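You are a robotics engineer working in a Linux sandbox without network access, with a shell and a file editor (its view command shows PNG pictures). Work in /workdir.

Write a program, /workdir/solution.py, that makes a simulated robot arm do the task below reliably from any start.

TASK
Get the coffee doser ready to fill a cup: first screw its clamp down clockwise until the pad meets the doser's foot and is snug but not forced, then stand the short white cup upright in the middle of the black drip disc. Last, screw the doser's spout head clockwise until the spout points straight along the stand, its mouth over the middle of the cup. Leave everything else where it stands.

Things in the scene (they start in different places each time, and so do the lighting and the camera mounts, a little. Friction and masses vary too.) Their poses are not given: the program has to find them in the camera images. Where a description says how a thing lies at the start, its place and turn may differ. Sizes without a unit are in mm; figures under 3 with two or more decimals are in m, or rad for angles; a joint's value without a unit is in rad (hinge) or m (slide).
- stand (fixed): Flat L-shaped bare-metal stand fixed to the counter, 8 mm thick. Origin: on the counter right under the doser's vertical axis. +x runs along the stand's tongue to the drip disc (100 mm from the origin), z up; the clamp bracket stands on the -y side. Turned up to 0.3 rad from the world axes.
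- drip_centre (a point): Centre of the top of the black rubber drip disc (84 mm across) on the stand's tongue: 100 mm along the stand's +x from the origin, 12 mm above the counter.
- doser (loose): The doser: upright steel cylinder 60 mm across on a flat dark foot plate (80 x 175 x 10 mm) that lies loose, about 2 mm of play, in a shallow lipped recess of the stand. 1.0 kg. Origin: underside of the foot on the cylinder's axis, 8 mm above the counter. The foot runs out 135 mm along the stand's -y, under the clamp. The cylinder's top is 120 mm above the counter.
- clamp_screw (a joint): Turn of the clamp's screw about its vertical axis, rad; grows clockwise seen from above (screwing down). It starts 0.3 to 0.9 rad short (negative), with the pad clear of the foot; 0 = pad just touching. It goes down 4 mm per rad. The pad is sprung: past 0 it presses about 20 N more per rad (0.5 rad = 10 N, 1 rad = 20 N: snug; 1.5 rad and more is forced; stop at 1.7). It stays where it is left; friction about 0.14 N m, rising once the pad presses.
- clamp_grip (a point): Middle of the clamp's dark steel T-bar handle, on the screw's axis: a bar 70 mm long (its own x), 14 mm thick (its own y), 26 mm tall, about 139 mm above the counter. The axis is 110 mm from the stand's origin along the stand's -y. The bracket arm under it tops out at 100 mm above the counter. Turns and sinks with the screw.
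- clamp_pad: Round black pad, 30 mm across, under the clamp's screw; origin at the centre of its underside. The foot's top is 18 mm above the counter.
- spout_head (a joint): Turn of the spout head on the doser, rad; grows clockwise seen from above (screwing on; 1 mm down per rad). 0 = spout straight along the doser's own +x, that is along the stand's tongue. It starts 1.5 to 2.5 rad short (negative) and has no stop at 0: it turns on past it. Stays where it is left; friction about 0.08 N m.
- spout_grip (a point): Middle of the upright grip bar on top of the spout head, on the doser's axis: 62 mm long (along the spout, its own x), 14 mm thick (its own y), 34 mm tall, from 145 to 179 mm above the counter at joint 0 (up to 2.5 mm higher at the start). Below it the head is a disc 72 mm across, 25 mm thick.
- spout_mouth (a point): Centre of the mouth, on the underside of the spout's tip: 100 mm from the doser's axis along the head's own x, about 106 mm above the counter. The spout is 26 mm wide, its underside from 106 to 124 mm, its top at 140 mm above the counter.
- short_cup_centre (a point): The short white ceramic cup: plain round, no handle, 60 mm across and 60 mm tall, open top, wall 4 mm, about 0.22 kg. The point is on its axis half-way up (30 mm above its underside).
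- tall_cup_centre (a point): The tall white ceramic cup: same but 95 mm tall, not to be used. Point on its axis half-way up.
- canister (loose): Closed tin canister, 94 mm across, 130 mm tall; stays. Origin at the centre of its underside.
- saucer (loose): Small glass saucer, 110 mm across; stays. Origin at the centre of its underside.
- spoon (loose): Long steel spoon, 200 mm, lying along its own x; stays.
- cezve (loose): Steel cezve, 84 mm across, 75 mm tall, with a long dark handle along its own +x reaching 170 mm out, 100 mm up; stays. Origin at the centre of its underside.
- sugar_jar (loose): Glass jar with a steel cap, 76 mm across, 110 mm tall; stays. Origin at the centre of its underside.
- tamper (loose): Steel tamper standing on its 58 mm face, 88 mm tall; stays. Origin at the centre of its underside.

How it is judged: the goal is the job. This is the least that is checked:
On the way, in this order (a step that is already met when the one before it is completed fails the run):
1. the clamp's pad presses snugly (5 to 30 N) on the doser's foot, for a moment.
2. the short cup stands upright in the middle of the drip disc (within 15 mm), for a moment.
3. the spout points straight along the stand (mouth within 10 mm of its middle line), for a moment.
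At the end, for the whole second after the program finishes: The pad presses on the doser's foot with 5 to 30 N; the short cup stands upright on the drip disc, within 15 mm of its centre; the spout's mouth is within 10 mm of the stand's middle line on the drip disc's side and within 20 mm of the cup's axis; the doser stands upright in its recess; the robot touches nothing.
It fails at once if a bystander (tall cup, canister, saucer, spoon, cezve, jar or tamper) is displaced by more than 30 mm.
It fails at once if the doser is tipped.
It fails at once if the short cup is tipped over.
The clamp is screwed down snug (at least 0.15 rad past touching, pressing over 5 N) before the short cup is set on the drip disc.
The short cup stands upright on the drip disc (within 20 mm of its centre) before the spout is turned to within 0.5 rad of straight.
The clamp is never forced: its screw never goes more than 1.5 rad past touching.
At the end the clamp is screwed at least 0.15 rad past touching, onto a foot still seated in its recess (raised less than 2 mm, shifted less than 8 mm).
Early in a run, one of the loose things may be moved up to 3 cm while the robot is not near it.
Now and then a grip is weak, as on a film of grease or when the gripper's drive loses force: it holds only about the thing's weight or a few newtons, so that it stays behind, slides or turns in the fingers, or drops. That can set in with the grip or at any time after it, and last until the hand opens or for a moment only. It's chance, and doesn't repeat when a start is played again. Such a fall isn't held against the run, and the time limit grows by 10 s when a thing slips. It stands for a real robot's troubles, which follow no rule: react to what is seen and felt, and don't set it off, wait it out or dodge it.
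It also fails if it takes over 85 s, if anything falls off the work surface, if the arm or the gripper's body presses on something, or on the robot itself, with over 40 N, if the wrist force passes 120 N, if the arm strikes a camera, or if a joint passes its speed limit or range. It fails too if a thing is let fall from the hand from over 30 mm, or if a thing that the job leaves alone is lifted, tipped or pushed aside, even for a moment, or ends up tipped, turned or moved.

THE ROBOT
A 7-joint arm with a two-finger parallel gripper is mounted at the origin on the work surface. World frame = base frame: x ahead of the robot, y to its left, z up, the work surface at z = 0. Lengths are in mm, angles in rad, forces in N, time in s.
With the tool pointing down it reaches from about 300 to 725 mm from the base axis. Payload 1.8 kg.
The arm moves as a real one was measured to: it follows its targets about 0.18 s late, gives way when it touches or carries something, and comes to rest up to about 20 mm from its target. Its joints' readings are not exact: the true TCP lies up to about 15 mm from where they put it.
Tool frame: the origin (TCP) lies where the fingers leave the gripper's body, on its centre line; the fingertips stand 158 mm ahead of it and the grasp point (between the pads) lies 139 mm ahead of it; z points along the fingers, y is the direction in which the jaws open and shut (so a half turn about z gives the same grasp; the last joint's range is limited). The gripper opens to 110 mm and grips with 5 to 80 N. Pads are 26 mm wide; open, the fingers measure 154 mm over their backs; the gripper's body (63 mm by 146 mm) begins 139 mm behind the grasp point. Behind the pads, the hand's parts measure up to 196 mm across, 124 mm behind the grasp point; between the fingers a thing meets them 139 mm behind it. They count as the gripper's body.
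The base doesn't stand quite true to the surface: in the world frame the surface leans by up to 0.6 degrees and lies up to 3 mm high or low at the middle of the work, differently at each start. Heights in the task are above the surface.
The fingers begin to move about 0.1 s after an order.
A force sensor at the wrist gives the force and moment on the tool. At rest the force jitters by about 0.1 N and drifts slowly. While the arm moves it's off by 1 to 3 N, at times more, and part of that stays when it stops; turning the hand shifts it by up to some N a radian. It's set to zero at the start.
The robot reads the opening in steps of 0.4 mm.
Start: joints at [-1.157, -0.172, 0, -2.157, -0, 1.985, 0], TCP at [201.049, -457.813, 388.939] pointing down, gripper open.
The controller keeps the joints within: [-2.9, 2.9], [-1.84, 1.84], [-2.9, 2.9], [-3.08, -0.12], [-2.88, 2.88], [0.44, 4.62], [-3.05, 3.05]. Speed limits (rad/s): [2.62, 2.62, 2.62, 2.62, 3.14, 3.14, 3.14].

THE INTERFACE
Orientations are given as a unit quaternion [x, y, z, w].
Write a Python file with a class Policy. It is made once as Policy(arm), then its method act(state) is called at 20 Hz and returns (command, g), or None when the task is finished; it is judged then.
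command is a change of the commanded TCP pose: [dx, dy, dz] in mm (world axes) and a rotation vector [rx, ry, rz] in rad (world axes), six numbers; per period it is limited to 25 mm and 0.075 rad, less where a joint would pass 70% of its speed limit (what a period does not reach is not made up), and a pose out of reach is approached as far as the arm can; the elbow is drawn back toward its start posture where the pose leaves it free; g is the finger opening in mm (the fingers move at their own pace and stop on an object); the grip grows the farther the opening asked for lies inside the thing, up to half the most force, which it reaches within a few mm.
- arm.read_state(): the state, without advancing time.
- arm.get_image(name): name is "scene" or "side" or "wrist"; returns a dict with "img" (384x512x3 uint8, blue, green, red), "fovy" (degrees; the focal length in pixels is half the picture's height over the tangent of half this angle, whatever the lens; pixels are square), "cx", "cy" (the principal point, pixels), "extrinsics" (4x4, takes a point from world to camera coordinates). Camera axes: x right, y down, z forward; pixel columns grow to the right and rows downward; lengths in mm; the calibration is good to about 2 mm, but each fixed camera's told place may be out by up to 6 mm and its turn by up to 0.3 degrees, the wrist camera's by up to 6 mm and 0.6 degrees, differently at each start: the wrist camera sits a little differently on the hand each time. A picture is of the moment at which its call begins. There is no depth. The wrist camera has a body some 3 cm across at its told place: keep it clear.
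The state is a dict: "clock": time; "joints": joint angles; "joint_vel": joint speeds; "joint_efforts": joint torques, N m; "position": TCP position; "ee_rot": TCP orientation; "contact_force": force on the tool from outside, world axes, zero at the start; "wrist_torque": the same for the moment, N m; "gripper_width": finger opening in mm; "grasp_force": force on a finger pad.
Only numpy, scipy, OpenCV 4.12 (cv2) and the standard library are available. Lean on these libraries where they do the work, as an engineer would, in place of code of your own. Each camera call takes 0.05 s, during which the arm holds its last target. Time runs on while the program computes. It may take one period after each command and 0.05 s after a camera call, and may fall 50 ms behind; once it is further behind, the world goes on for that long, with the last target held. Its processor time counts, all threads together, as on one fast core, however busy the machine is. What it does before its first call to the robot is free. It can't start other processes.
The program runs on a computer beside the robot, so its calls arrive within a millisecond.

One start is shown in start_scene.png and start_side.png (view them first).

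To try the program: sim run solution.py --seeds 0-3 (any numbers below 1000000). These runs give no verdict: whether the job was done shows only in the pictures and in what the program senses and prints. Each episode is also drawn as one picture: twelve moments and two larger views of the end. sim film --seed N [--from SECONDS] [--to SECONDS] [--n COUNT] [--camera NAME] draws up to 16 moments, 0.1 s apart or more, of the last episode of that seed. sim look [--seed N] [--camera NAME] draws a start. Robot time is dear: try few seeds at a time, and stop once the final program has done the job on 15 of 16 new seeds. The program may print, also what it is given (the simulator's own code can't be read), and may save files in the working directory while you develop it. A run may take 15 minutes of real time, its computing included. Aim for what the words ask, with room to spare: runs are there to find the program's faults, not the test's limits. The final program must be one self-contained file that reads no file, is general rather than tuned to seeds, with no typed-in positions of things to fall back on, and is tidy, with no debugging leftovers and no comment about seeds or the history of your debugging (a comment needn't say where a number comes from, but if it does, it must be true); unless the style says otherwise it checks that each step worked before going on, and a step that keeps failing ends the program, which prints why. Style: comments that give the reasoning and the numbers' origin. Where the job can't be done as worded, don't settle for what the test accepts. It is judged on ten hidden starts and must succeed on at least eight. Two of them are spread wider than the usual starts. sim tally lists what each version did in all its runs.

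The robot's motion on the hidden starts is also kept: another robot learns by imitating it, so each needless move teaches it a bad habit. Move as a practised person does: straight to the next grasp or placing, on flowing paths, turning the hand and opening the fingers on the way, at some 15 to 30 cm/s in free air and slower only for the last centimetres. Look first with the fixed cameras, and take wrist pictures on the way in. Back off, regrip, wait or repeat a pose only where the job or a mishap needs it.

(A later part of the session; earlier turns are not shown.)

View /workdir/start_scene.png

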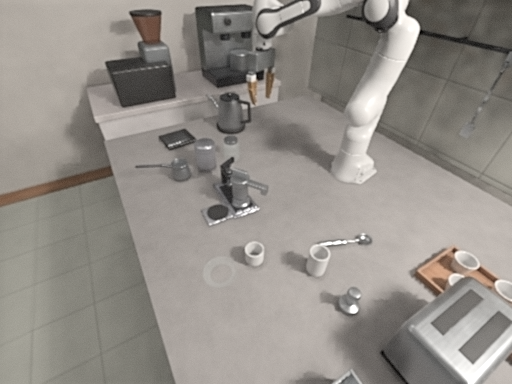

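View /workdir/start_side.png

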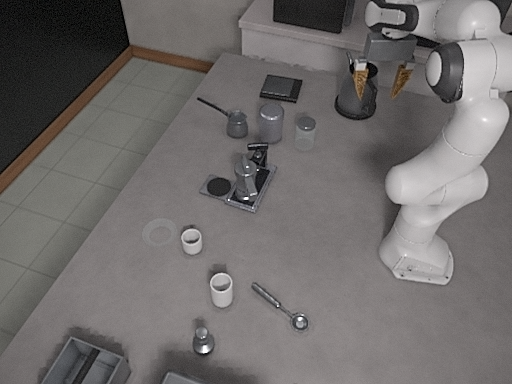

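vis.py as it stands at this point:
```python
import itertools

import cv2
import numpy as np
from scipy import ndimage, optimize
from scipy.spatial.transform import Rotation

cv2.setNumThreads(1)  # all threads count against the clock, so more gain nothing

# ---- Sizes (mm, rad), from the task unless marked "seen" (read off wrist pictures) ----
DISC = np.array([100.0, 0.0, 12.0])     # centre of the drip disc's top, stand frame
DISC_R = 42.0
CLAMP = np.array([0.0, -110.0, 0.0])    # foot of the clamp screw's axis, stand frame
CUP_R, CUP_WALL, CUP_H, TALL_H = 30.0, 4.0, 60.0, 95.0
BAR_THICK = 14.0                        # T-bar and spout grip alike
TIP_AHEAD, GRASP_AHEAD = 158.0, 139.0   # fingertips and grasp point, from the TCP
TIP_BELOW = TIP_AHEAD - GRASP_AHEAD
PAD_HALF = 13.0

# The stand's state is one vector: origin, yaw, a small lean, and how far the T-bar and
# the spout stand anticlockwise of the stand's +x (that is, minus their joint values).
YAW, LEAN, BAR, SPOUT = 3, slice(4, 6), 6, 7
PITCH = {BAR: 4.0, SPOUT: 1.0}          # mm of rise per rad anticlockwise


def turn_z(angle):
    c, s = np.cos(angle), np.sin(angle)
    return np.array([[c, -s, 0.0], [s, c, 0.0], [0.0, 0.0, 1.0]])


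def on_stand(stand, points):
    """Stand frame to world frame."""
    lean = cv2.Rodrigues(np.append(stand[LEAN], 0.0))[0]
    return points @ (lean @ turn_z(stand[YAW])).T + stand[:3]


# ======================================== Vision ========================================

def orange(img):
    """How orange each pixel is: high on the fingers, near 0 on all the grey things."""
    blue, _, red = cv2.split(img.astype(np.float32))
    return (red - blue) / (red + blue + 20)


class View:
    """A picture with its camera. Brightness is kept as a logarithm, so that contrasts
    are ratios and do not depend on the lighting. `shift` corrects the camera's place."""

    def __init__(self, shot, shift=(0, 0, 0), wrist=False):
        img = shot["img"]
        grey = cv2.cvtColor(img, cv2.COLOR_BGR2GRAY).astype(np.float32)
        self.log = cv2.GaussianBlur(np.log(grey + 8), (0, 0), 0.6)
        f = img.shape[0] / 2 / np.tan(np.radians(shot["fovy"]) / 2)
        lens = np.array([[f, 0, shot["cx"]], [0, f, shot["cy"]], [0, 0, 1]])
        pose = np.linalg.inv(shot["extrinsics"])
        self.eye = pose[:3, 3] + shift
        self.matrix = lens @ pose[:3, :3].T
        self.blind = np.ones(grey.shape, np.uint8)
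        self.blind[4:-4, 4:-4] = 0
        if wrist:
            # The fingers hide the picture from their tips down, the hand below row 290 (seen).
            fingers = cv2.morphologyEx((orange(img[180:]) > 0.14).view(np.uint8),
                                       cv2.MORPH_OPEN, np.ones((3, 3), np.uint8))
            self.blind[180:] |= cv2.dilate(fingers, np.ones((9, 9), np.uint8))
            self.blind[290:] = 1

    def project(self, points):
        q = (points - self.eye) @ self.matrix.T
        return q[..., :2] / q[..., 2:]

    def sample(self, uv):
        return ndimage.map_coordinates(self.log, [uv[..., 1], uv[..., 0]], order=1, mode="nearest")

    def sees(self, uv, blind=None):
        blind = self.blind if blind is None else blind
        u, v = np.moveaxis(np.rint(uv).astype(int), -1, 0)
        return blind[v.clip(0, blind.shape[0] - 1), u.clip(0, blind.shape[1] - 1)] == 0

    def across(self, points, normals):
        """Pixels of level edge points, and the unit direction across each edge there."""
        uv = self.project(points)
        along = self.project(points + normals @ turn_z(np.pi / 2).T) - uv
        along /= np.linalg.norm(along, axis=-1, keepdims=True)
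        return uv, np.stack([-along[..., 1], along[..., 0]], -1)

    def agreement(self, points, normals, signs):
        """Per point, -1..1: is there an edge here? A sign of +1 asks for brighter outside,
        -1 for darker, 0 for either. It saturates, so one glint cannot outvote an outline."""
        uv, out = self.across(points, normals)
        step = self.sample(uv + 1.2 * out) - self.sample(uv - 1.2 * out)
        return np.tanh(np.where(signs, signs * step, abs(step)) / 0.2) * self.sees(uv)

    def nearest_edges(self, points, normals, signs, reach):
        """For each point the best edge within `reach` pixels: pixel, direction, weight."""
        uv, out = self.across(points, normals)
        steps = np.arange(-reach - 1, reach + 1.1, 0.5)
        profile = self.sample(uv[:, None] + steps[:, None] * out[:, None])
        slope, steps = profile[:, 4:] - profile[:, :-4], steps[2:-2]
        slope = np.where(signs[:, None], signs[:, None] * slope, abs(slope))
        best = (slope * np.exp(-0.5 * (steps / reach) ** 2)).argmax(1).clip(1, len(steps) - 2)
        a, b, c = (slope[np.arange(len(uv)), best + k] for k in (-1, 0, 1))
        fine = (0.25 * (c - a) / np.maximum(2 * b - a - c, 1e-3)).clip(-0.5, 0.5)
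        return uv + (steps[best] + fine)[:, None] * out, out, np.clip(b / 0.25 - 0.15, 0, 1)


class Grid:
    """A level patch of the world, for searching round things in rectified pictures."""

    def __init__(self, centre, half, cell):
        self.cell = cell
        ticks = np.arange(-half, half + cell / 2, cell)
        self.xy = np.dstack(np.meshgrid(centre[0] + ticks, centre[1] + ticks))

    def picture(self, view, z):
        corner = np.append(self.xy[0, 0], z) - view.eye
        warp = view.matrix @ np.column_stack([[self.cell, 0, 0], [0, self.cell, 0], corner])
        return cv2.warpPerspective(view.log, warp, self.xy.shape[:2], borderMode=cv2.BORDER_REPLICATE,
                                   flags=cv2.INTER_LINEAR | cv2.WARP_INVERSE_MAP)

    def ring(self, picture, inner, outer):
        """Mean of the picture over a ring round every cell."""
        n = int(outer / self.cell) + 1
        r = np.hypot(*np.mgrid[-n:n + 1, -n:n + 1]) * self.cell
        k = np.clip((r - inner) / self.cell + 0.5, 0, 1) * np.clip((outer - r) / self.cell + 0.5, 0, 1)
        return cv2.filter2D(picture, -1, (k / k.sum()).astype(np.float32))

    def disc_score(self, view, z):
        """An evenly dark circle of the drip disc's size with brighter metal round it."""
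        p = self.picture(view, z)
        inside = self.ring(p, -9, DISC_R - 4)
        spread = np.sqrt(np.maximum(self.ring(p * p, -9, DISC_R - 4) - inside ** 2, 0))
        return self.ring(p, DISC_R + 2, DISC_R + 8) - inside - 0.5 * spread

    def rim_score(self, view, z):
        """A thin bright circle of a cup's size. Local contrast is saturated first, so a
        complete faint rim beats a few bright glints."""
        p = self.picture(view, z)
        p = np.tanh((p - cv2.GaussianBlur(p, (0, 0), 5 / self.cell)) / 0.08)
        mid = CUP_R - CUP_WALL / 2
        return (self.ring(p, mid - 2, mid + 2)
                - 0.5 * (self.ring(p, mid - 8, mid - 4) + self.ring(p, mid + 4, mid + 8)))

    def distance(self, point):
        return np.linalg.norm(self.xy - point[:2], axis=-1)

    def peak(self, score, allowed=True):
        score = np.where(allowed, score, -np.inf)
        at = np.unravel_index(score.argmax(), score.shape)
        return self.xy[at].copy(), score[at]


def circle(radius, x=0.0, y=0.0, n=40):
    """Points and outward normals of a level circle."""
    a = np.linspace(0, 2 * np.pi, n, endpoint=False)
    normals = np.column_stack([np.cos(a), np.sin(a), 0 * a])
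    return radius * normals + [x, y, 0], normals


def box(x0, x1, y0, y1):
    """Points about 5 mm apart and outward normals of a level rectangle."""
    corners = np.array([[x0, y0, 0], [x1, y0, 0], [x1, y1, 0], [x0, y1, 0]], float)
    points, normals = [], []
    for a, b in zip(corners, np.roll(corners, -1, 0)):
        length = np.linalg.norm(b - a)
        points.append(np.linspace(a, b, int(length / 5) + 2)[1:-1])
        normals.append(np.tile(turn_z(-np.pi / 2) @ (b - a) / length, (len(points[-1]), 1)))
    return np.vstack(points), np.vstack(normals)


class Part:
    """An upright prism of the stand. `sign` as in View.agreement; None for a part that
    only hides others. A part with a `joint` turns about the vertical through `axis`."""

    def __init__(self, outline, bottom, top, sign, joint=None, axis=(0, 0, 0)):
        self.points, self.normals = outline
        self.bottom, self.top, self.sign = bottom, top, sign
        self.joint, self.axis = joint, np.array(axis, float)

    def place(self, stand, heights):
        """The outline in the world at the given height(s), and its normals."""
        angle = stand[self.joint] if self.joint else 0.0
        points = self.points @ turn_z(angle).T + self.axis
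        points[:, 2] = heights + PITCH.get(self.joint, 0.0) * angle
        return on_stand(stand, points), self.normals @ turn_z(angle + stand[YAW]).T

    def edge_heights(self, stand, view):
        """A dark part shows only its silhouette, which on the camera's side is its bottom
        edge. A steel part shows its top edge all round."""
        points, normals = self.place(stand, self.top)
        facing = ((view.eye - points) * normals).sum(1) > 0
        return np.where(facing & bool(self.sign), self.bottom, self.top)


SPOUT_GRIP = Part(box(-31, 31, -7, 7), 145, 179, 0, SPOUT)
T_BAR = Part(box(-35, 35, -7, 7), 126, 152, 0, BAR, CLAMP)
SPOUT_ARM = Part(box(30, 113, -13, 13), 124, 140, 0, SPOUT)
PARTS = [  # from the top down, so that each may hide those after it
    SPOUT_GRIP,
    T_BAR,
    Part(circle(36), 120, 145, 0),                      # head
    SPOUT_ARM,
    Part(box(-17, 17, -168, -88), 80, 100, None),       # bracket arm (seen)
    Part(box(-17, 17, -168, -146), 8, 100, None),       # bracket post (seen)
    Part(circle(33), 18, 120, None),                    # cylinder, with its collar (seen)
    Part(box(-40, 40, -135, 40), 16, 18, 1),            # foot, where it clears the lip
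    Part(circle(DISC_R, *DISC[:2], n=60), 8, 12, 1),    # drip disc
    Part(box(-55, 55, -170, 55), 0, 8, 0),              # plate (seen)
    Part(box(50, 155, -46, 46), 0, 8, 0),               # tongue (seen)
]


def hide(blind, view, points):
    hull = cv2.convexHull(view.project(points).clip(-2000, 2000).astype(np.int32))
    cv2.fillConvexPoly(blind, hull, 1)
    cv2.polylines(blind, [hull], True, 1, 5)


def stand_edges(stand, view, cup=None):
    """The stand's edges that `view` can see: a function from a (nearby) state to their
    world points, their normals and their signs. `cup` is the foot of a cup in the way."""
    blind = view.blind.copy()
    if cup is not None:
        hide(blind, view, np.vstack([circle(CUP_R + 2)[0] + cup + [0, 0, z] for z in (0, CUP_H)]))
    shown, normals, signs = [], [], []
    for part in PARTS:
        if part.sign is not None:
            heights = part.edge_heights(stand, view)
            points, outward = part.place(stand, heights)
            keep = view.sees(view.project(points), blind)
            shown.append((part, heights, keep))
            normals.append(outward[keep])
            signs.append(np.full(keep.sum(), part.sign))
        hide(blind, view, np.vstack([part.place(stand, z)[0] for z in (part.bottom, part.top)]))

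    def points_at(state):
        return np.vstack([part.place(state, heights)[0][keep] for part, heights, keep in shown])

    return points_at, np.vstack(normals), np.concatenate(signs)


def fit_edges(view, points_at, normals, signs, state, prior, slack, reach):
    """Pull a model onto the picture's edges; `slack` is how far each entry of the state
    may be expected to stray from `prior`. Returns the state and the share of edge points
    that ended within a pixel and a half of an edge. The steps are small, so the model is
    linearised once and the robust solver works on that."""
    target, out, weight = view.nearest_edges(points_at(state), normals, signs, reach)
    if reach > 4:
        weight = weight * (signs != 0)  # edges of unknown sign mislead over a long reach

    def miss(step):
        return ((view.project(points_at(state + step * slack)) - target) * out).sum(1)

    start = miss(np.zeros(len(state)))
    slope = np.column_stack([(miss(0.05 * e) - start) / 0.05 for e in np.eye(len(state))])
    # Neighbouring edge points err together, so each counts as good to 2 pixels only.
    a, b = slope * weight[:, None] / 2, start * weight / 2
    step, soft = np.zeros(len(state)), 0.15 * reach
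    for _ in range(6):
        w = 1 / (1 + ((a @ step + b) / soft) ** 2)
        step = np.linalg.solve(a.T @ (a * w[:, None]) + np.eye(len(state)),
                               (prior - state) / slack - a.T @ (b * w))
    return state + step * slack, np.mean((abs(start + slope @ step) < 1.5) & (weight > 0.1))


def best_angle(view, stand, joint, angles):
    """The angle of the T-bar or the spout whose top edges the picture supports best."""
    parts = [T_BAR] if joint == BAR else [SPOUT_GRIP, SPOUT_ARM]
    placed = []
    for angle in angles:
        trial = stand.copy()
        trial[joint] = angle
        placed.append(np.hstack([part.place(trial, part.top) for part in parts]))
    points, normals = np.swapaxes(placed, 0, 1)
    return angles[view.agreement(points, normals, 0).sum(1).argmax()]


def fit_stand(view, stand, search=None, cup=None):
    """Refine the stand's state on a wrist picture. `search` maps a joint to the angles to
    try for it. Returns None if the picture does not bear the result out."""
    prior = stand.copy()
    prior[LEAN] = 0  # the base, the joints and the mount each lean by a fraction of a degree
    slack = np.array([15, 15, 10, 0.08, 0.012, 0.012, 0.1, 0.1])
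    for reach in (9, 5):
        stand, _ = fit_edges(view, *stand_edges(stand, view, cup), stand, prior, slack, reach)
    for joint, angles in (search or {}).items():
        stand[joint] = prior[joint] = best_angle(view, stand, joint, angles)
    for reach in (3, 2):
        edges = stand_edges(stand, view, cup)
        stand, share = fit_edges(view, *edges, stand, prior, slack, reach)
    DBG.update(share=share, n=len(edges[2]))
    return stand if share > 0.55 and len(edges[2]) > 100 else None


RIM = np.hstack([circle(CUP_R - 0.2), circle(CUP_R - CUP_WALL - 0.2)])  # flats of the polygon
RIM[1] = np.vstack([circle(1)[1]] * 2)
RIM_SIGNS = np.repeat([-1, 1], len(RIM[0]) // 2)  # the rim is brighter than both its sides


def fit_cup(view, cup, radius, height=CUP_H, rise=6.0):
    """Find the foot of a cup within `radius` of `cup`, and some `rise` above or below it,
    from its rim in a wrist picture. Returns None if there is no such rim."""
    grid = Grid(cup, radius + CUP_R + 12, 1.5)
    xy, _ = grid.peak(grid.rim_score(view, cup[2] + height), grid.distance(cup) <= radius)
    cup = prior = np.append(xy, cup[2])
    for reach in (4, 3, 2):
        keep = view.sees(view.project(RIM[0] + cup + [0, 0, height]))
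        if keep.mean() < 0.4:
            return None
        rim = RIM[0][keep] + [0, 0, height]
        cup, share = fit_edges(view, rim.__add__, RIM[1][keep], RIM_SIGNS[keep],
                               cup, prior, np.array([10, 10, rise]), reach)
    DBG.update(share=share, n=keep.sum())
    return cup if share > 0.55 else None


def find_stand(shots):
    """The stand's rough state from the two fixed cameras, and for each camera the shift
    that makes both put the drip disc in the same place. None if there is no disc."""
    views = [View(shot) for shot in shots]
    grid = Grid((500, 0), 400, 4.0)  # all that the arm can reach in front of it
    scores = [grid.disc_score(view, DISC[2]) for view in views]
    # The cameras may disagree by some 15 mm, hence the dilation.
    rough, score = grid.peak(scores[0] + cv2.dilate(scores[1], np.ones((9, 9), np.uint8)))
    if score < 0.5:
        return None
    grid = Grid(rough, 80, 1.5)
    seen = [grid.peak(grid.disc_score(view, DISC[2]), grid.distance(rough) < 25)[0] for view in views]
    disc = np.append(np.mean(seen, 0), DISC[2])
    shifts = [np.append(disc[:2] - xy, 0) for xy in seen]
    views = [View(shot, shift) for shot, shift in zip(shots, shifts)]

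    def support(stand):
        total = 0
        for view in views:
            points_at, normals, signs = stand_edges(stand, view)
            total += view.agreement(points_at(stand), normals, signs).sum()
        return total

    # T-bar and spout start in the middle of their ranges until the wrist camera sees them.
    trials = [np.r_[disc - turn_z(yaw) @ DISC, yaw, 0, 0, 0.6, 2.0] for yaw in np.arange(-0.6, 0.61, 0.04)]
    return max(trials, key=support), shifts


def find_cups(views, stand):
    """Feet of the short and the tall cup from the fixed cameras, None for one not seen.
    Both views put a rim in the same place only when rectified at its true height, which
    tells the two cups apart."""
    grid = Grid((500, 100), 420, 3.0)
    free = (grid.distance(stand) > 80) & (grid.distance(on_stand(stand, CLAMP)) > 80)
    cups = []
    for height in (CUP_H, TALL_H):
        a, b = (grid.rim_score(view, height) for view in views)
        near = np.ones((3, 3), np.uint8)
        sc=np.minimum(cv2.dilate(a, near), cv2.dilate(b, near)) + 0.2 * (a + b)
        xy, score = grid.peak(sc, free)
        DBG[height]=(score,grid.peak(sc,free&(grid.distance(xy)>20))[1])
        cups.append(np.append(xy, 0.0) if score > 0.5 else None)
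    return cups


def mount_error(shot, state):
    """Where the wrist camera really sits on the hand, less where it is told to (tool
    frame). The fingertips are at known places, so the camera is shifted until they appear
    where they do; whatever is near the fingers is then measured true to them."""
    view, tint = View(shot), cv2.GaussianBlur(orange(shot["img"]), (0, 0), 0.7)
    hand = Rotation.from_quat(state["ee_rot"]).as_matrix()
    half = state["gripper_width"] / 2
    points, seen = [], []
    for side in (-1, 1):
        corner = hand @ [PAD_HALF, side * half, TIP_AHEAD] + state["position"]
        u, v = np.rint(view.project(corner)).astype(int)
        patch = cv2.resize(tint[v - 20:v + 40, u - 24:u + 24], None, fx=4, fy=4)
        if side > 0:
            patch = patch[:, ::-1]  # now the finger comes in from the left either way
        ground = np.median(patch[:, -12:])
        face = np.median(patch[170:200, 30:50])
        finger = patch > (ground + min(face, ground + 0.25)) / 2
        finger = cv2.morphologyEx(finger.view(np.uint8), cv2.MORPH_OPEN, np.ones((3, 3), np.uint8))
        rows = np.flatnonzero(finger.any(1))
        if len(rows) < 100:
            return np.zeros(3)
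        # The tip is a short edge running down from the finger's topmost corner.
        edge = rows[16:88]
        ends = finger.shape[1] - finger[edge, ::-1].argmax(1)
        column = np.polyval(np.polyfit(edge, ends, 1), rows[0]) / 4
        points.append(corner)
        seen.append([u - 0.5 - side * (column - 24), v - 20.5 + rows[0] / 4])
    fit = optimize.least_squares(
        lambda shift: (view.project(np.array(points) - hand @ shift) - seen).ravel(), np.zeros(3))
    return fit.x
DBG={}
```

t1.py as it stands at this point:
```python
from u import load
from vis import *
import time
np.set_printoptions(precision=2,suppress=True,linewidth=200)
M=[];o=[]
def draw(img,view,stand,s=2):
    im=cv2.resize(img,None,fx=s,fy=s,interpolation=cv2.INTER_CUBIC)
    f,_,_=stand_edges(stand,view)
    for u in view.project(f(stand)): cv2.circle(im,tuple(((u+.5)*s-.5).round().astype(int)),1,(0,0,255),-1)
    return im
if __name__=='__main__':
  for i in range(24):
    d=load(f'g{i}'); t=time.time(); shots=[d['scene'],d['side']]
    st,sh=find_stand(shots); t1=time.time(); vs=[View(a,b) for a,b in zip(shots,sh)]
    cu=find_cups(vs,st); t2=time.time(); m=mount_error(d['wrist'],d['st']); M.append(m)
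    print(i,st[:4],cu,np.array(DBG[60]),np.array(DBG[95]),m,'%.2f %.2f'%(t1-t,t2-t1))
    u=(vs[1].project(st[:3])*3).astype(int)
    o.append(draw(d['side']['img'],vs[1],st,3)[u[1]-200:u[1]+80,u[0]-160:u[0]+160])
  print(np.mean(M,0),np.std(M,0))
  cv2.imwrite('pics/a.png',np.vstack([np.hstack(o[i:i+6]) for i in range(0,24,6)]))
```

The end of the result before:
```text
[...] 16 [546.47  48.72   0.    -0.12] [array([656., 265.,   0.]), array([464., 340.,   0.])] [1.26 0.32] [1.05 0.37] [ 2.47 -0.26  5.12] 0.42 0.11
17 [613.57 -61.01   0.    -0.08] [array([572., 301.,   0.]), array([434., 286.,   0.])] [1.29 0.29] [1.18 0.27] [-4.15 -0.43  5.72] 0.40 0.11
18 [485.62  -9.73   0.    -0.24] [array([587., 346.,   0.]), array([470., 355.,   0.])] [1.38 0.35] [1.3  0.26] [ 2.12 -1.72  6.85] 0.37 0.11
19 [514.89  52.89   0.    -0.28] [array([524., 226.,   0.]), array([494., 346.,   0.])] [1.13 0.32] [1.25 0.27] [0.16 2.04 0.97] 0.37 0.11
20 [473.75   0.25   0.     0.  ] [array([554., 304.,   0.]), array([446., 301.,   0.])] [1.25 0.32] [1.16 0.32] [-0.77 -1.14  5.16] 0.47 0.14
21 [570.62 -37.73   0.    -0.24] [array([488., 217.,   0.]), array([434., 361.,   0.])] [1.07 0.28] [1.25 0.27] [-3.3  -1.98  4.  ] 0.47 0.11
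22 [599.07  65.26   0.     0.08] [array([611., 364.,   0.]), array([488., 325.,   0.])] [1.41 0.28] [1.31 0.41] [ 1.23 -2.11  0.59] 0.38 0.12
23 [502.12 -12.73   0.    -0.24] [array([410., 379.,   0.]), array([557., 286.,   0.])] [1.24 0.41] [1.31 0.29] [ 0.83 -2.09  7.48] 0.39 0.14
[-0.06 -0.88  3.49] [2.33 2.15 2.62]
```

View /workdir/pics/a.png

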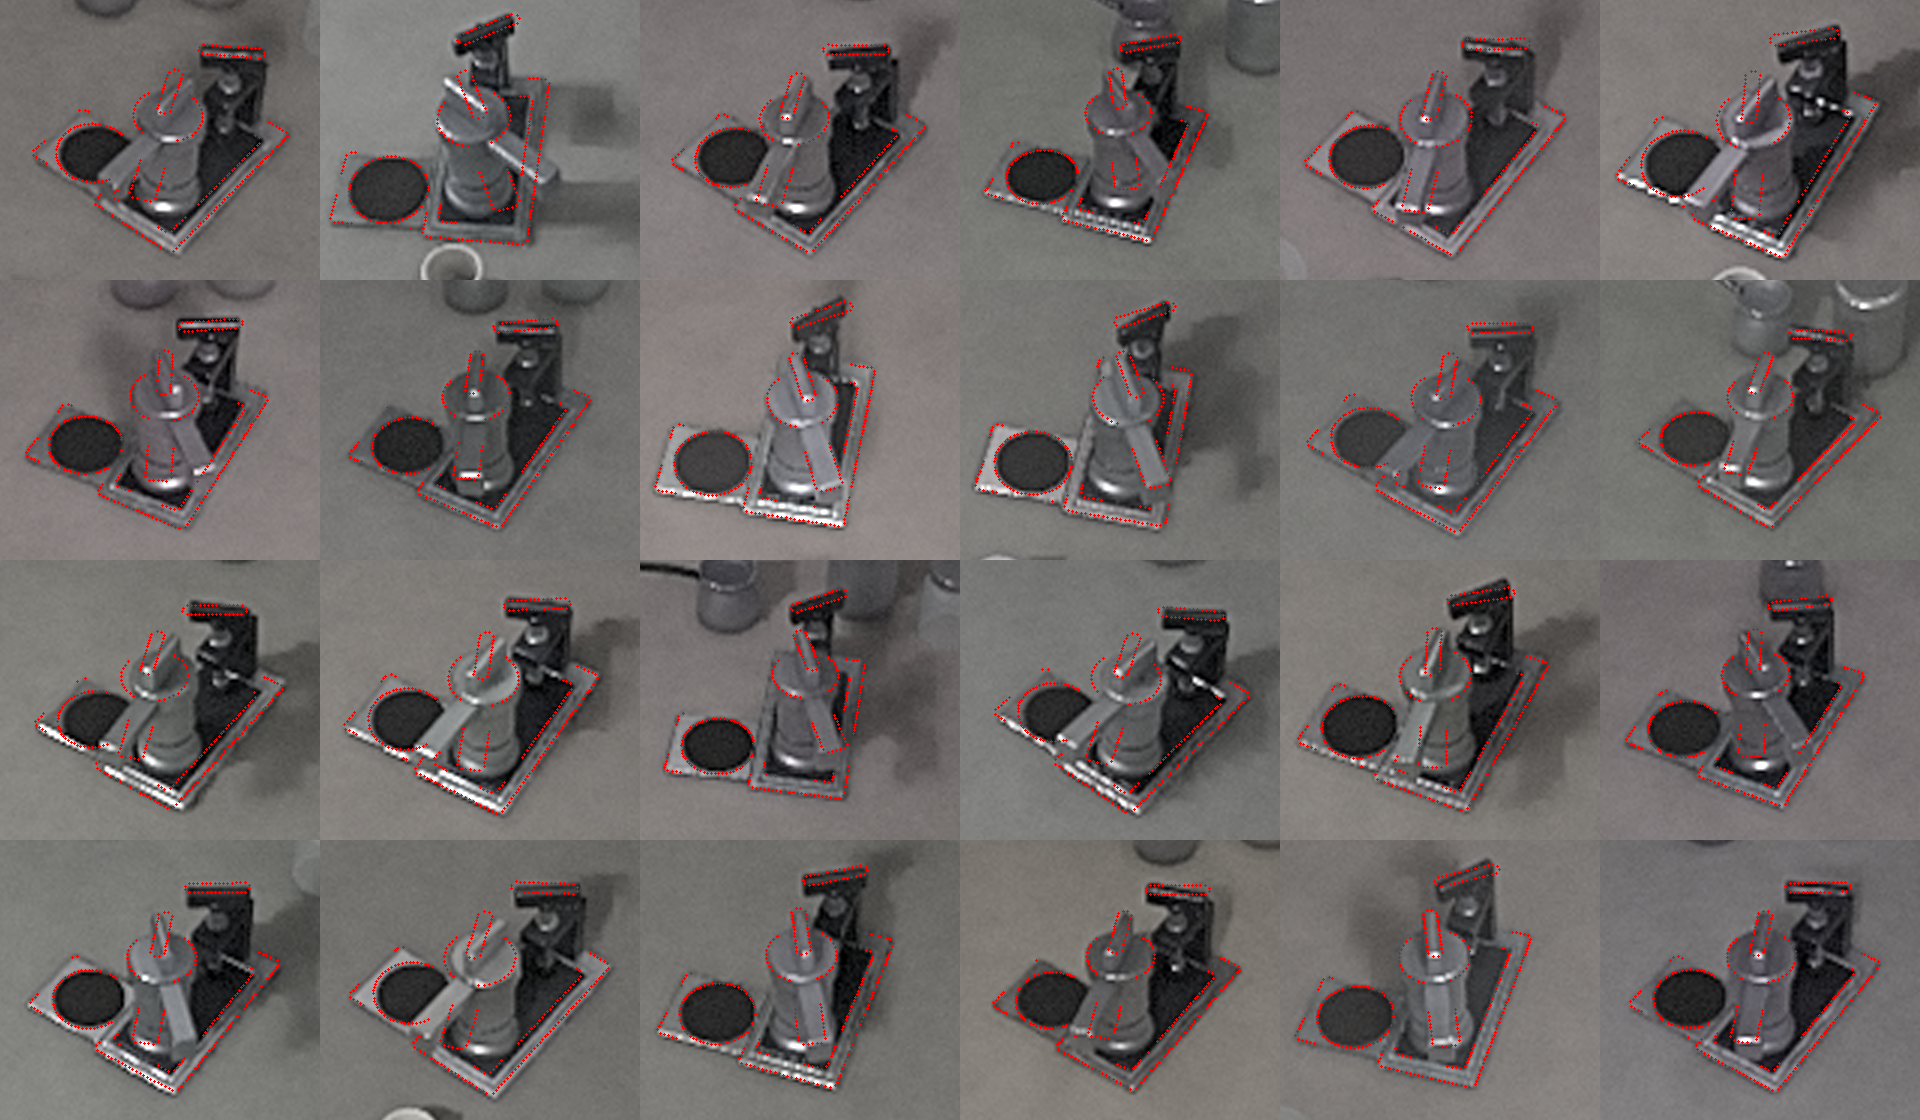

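```bash
cd /workdir; python3 - <<'E'
s=open('vis.py').read()
a=s.index('def find_cups'); b=s.index('def mount_error')
s=s[:a]+'''def find_cups(views):
    """Feet of the short and the tall cup from the two fixed cameras, or None. Rims are
    found in each picture and triangulated. The cameras' errors shift both heights alike,
    so the lower rim is the short cup's."""
    grid, level = Grid((500, 100), 420, 3.0), (CUP_H + TALL_H) / 2
    rays = [[], []]
    for view, found in zip(views, rays):
        scores, free = grid.rim_score(view, level), True
        for _ in range(4):
            xy, score = grid.peak(scores, free)
            free = free & (grid.distance(xy) > 25)
            found.append((score, (np.append(xy, level) - view.eye) / (level - view.eye[2])))
    DBG['r']=np.array([[r[0] for r in f] for f in rays])
    rims = []
    for (score_a, ray_a), (score_b, ray_b) in itertools.product(*rays):
        # A ray is at ground + z * ray at height z.
        ground_a, ground_b = (v.eye - v.eye[2] * r for v, r in zip(views, (ray_a, ray_b)))
        apart, closing = ground_a - ground_b, ray_b - ray_a
        z = apart @ closing / (closing @ closing)
        if abs(z - level) < 45 and np.linalg.norm(apart - z * closing) < 22:
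            rims.append((min(score_a, score_b), z, (ground_a + ground_b) / 2, (ray_a + ray_b) / 2))
    rims = sorted(rims, key=lambda rim: rim[0])[-2:]
    DBG['z']=np.array([r[:2] for r in rims]).ravel()
    if len(rims) < 2 or rims[0][0] < 0.35:
        return None
    rims.sort(key=lambda rim: rim[1])
    return [(ground + h * ray) * [1, 1, 0] for (_, _, ground, ray), h in zip(rims, (CUP_H, TALL_H))]


'''+s[b:]
s=s.replace('return max(trials, key=support), shifts','return max(trials, key=support)')
s=s.replace('''rough state from the two fixed cameras, and for each camera the shift
    that makes both put the drip disc in the same place. None if there is no disc."""''','''rough state from the two fixed cameras; None if there is no drip disc."""''')
s=s.replace('''    shifts = [np.append(disc[:2] - xy, 0) for xy in seen]
    views = [View(shot, shift) for shot, shift in zip(shots, shifts)]
''','''    for view, xy in zip(views, seen):
        view.eye[:2] += disc[:2] - xy  # make the two agree on the disc
''')
s=s.replace('np.arange(-0.6, 0.61, 0.04)','np.linspace(-0.6, 0.6, 21)')
s=s.replace('''hand @ [PAD_HALF, side * half, TIP_AHEAD]''','''hand @ [PAD_HALF - 1, side * (half + 0.9), TIP_AHEAD]''')
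open('vis.py','w').write(s)
s=open('t1.py').read()
s=s.replace('st,sh=find','st=find').replace('[View(a,b) for a,b in zip(shots,sh)]','[View(a) for a in shots]').replace('find_cups(vs,st)','find_cups(vs)').replace("cu,np.array(DBG[60]),np.array(DBG[95]),m","np.array(cu).ravel().round(),DBG['r'].ravel(),DBG['z']")
open('t1.py','w').write(s)
E
python3 t1.py
cat > t2.py <<'E'
from t1 import *
o=[]
for s in (0,1,12):
    d=load(f'e{s}'); shots=[d['fixed']['scene'],d['fixed']['side']]
    st=find_stand(shots); cups=find_cups([View(a) for a in shots]); m=mount_error(d['fixed']['wrist'],d['log'][0][0])
    print(s,st,m,cups)
    for k,(tag,sa,c) in enumerate(d['pics']):
        if k<3: continue
        t=time.time()
        v=View(c,Rotation.from_quat(sa['ee_rot']).apply(m),True)
        if k<8:
          if k==3:
            disc=on_stand(st,DISC); g=Grid(disc,90,2.); xy,sc=g.peak(g.disc_score(v,12),g.distance(disc)<40); st[:2]+=xy-disc[:2]
          r=fit_stand(v,st.copy(),{BAR:np.arange(0,1.25,.05),SPOUT:np.arange(1.1,2.9,.04)})
          print(tag,None if r is None else np.r_[r[:3],r[3:]*57.3],DBG['share'],DBG['n'],time.time()-t)
          if r is not None: st=r
          if k in(3,5,7): o.append(draw(c['img'],v,st)[:640,60:760])
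        else:
          print(tag,fit_cup(v,cups[0]+[0,0,st[2]],45),DBG['share'],DBG['n'],time.time()-t,fit_cup(v,cups[0]+[0,0,st[2]],45,rise=30))
cv2.imwrite('pics/a.png',np.vstack([np.hstack(o[i:i+3]) for i in range(0,9,3)]))
E
python3 t2.py
```

View /workdir/pics/a.png

```text
0 [453.97 -53.7    0.    -0.3 ] [533. 193.   0. 451. 257.   0.] [0.81 0.65 0.34 0.33 1.12 1.   0.5  0.47] [  0.65 101.99   0.81  66.51] 0.33 0.12
1 [573.87 128.73   0.     0.24] [551. 251.   0. 594. 351.   0.] [1.04 0.86 0.54 0.33 1.5  1.26 0.68 0.46] [ 0.86 51.02  1.04 85.57] 0.35 0.08
2 [612.37  52.02   0.    -0.24] [579. 262.   0. 447. 314.   0.] [0.79 0.71 0.45 0.31 1.06 1.02 0.49 0.48] [  0.71 104.01   0.79  73.73] 0.34 0.09
3 [587.5 -95.5   0.    0. ] [437. 350.   0. 593. 316.   0.] [0.88 0.81 0.44 0.36 1.2  1.11 0.48 0.42] [ 0.81 57.22  0.88 92.39] 0.28 0.09
4 [571.87  68.77   0.    -0.24] [577. 277.   0. 512. 354.   0.] [0.91 0.81 0.44 0.29 1.16 1.14 0.48 0.48] [ 0.81 98.95  0.91 62.46] 0.34 0.10
5 [534.62 143.65   0.    -0.18] [547. 398.   0. 489. 299.   0.] [1.03 0.8  0.39 0.39 1.28 1.2  0.65 0.54] [ 0.8  94.72  1.03 62.26] 0.37 0.10
6 [526.72 -47.03   0.    -0.12] [631. 268.   0. 451. 327.   0.] [0.85 0.84 0.42 0.31 1.24 1.06 0.54 0.44] [ 0.84 94.83  0.85 56.9 ] 0.28 0.08
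7 [563.37 -55.6    0.    -0.18] [411. 225.   0. 601. 296.   0.] [0.98 0.7  0.41 0.35 1.18 1.09 0.53 0.43] [  0.7   67.31   0.98 103.62] 0.32 0.09
8 [505.37  56.35   0.     0.18] [655. 251.   0. 424. 283.   0.] [0.85 0.74 0.44 0.29 1.15 1.09 0.43 0.41] [ 0.74 83.69  0.85 49.07] 0.26 0.08
9 [478.87  34.85   0.     0.18] [536. 237.   0. 631. 350.   0.] [0.98 0.82 0.47 0.29 1.3  1.08 0.49 0.4 ] [ 0.82 59.12  0.98 89.1 ] 0.25 0.07
10 [505.62  23.02   0.    -0.24] [556. 399.   0. 547. 295.   0.] [0.89 0.81 0.34 0.32 1.19 1.17 0.45 0.38] [ 0.81 92.76  0.89 53.04] 0.27 0.09
11 [ 548.72 -113.45    0.     -0.3 ] [547. 240.   0. 438. 309.   0.] [0.82 0.73 0.31 0.31 1.13 1.06 0.47 0.44] [ 0.73 98.38  0.82 61.89] 0.31 0.09
12 [614.62   7.27   0.    -0.24] [498. 416.   0. 407. 286.   0.] [0.91 0.71 0.31 0.28 1.24 1.12 0.48 0.46] [ 0.71 94.05  0.91 55.24] 0.29 0.09
13 [501.87  51.9    0.    -0.18] [520. 329.   0. 428. 371.   0.] [0.85 0.82 0.36 0.27 1.32 1.25 0.65 0.48] [ 0.82 59.48  0.85 93.71] 0.31 0.09
14 [ 493.12 -122.9     0.      0.18] [666. 256.   0. 519. 330.   0.] [0.82 0.72 0.36 0.26 1.24 1.   0.42 0.39] [ 0.72 61.6   0.82 94.95] 0.30 0.09
15 [474.97 -13.2    0.    -0.3 ] [481. 392.   0. 507. 306.   0.] [0.84 0.78 0.36 0.29 1.29 1.26 0.54 0.42] [ 0.78 88.17  0.84 51.79] 0.31 0.08
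16 [546.47  48.72   0.    -0.12] [655. 265.   0. 466. 341.   0.] [0.8  0.75 0.51 0.38 1.23 1.21 0.52 0.5 ] [ 0.75 94.82  0.8  65.47] 0.25 0.08
17 [613.97 -57.03   0.    -0.12] [571. 302.   0. 435. 284.   0.] [0.85 0.76 0.46 0.33 1.29 1.03 0.47 0.46] [ 0.76 91.    0.85 54.49] 0.24 0.07
18 [485.62  -9.73   0.    -0.24] [588. 344.   0. 470. 355.   0.] [0.89 0.88 0.38 0.37 1.25 1.2  0.48 0.45] [ 0.88 58.24  0.89 90.89] 0.29 0.08
19 [515.47  54.8    0.    -0.3 ] [525. 224.   0. 495. 345.   0.] [0.85 0.78 0.36 0.35 1.23 1.03 0.55 0.45] [  0.78  70.28   0.85 107.37] 0.28 0.08
20 [473.75   0.25   0.     0.  ] [555. 303.   0. 446. 304.   0.] [0.9  0.79 0.39 0.34 1.16 1.14 0.49 0.47] [ 0.79 97.65  0.9  66.12] 0.26 0.07
21 [570.62 -37.73   0.    -0.24] [487. 216.   0. 435. 363.   0.] [0.8  0.66 0.42 0.42 1.17 1.05 0.47 0.44] [ 0.66 51.31  0.8  91.11] 0.24 0.08
22 [598.93  67.25   0.     0.06] [612. 364.   0. 488. 323.   0.] [0.88 0.87 0.45 0.28 1.2  1.02 0.51 0.45] [ 0.87 91.4   0.88 57.91] 0.25 0.07
23 [502.12 -12.73   0.    -0.24] [410. 379.   0. 557. 285.   0.] [0.86 0.79 0.32 0.32 1.14 1.09 0.49 0.45] [ 0.79 60.7   0.86 95.35] 0.26 0.08
[-0.03 -0.84 -0.  ] [2.37 2.18 2.66]
0 [453.97 -53.7    0.    -0.3    0.     0.     0.6    2.  ] [ 2.11 -2.19  1.21] [array([533.06, 192.91,   0.  ]), array([450.77, 256.7 ,   0.  ])]
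mv [458.37 -67.17   1.42 -17.05   0.12   0.3   28.42  92.35] 0.8849315068493151 365 0.06570005416870117
hi [458.84 -67.05   0.62 -17.22   0.16   0.36  28.46  89.93] 0.9175824175824175 364 0.05879020690917969
lo [459.03 -66.19   1.91 -17.01   0.22   0.27  28.31  92.57] 0.8793103448275862 348 0.05567741394042969
disc [461.91 -64.96  -0.89 -17.83   0.13   0.28   0.    62.67] 0.8478260869565217 230 0.05752873420715332
spout [463.51 -65.69   4.1  -17.03  -0.08  -0.07  29.66  90.13] 0.8947368421052632 342 0.05659127235412598
cup [551.19 167.27   6.87] 0.975 80 0.013298511505126953 [551.44 167.35   8.27]
cuplo [550.05 168.59   6.86] 0.975 80 0.010776281356811523 [550.2  168.64   7.43]
1 [573.87 128.73   0.     0.24   0.     0.     0.6    2.  ] [ 1.59  2.99 -0.17] [array([550.97, 250.85,   0.  ]), array([593.75, 350.9 ,   0.  ])]
mv [582.78 107.86   1.37  15.23   0.16   0.15  31.88 141.39] 0.8033707865168539 356 0.0648658275604248
hi [583.57 108.05   1.45  15.12   0.03   0.3   18.92 139.76] 0.7247956403269755 367 0.059804439544677734
lo [583.17 109.92   1.37  15.15  -0.33   0.49  42.58 141.33] 0.7232876712328767 365 0.05863523483276367
disc [584.9  108.76   0.87  15.35   0.01  -0.05  -1.    74.98] 0.7096774193548387 279 0.05897402763366699
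spout [585.64 110.16   4.69  15.17   0.13   0.25  23.2  140.92] 0.7823529411764706 340 0.0580446720123291
cup [585.57 228.97   4.68] 1.0 80 0.013243675231933594 [585.57 228.97   4.67]
cuplo [584.06 230.9    4.27] 0.9375 80 0.011110305786132812 [584.05 230.9    4.2 ]
12 [614.62   7.27   0.    -0.24   0.     0.     0.6    2.  ] [-2.76 -0.04  1.83] [array([497.96, 415.98,   0.  ]), array([406.61, 286.47,   0.  ])]
mv [612.98 -15.03   2.78 -11.92  -0.38  -0.27  17.96  95.28] 0.9105691056910569 369 0.06189870834350586
hi [613.23 -14.84   2.68 -12.02  -0.4   -0.23  16.83  95.38] 0.8904109589041096 365 0.05757856369018555
lo [612.89 -14.45   3.9  -11.26  -0.33  -0.01  43.56  94.61] 0.800561797752809 356 0.05693364143371582
disc [613.3  -12.65   0.23 -12.36  -0.03   0.29   0.    66.85] 0.8777292576419214 229 0.056668996810913086
spout [615.39 -13.82   6.34 -11.79  -0.17  -0.09  12.72  97.66] 0.8524590163934426 366 0.05814218521118164
cup [496.15 416.4    5.02] 0.975 80 0.013354301452636719 [496.03 416.44   4.28]
cuplo [494.1  417.39   4.8 ] 0.95 80 0.011161565780639648 [493.98 417.42   4.4 ]
```

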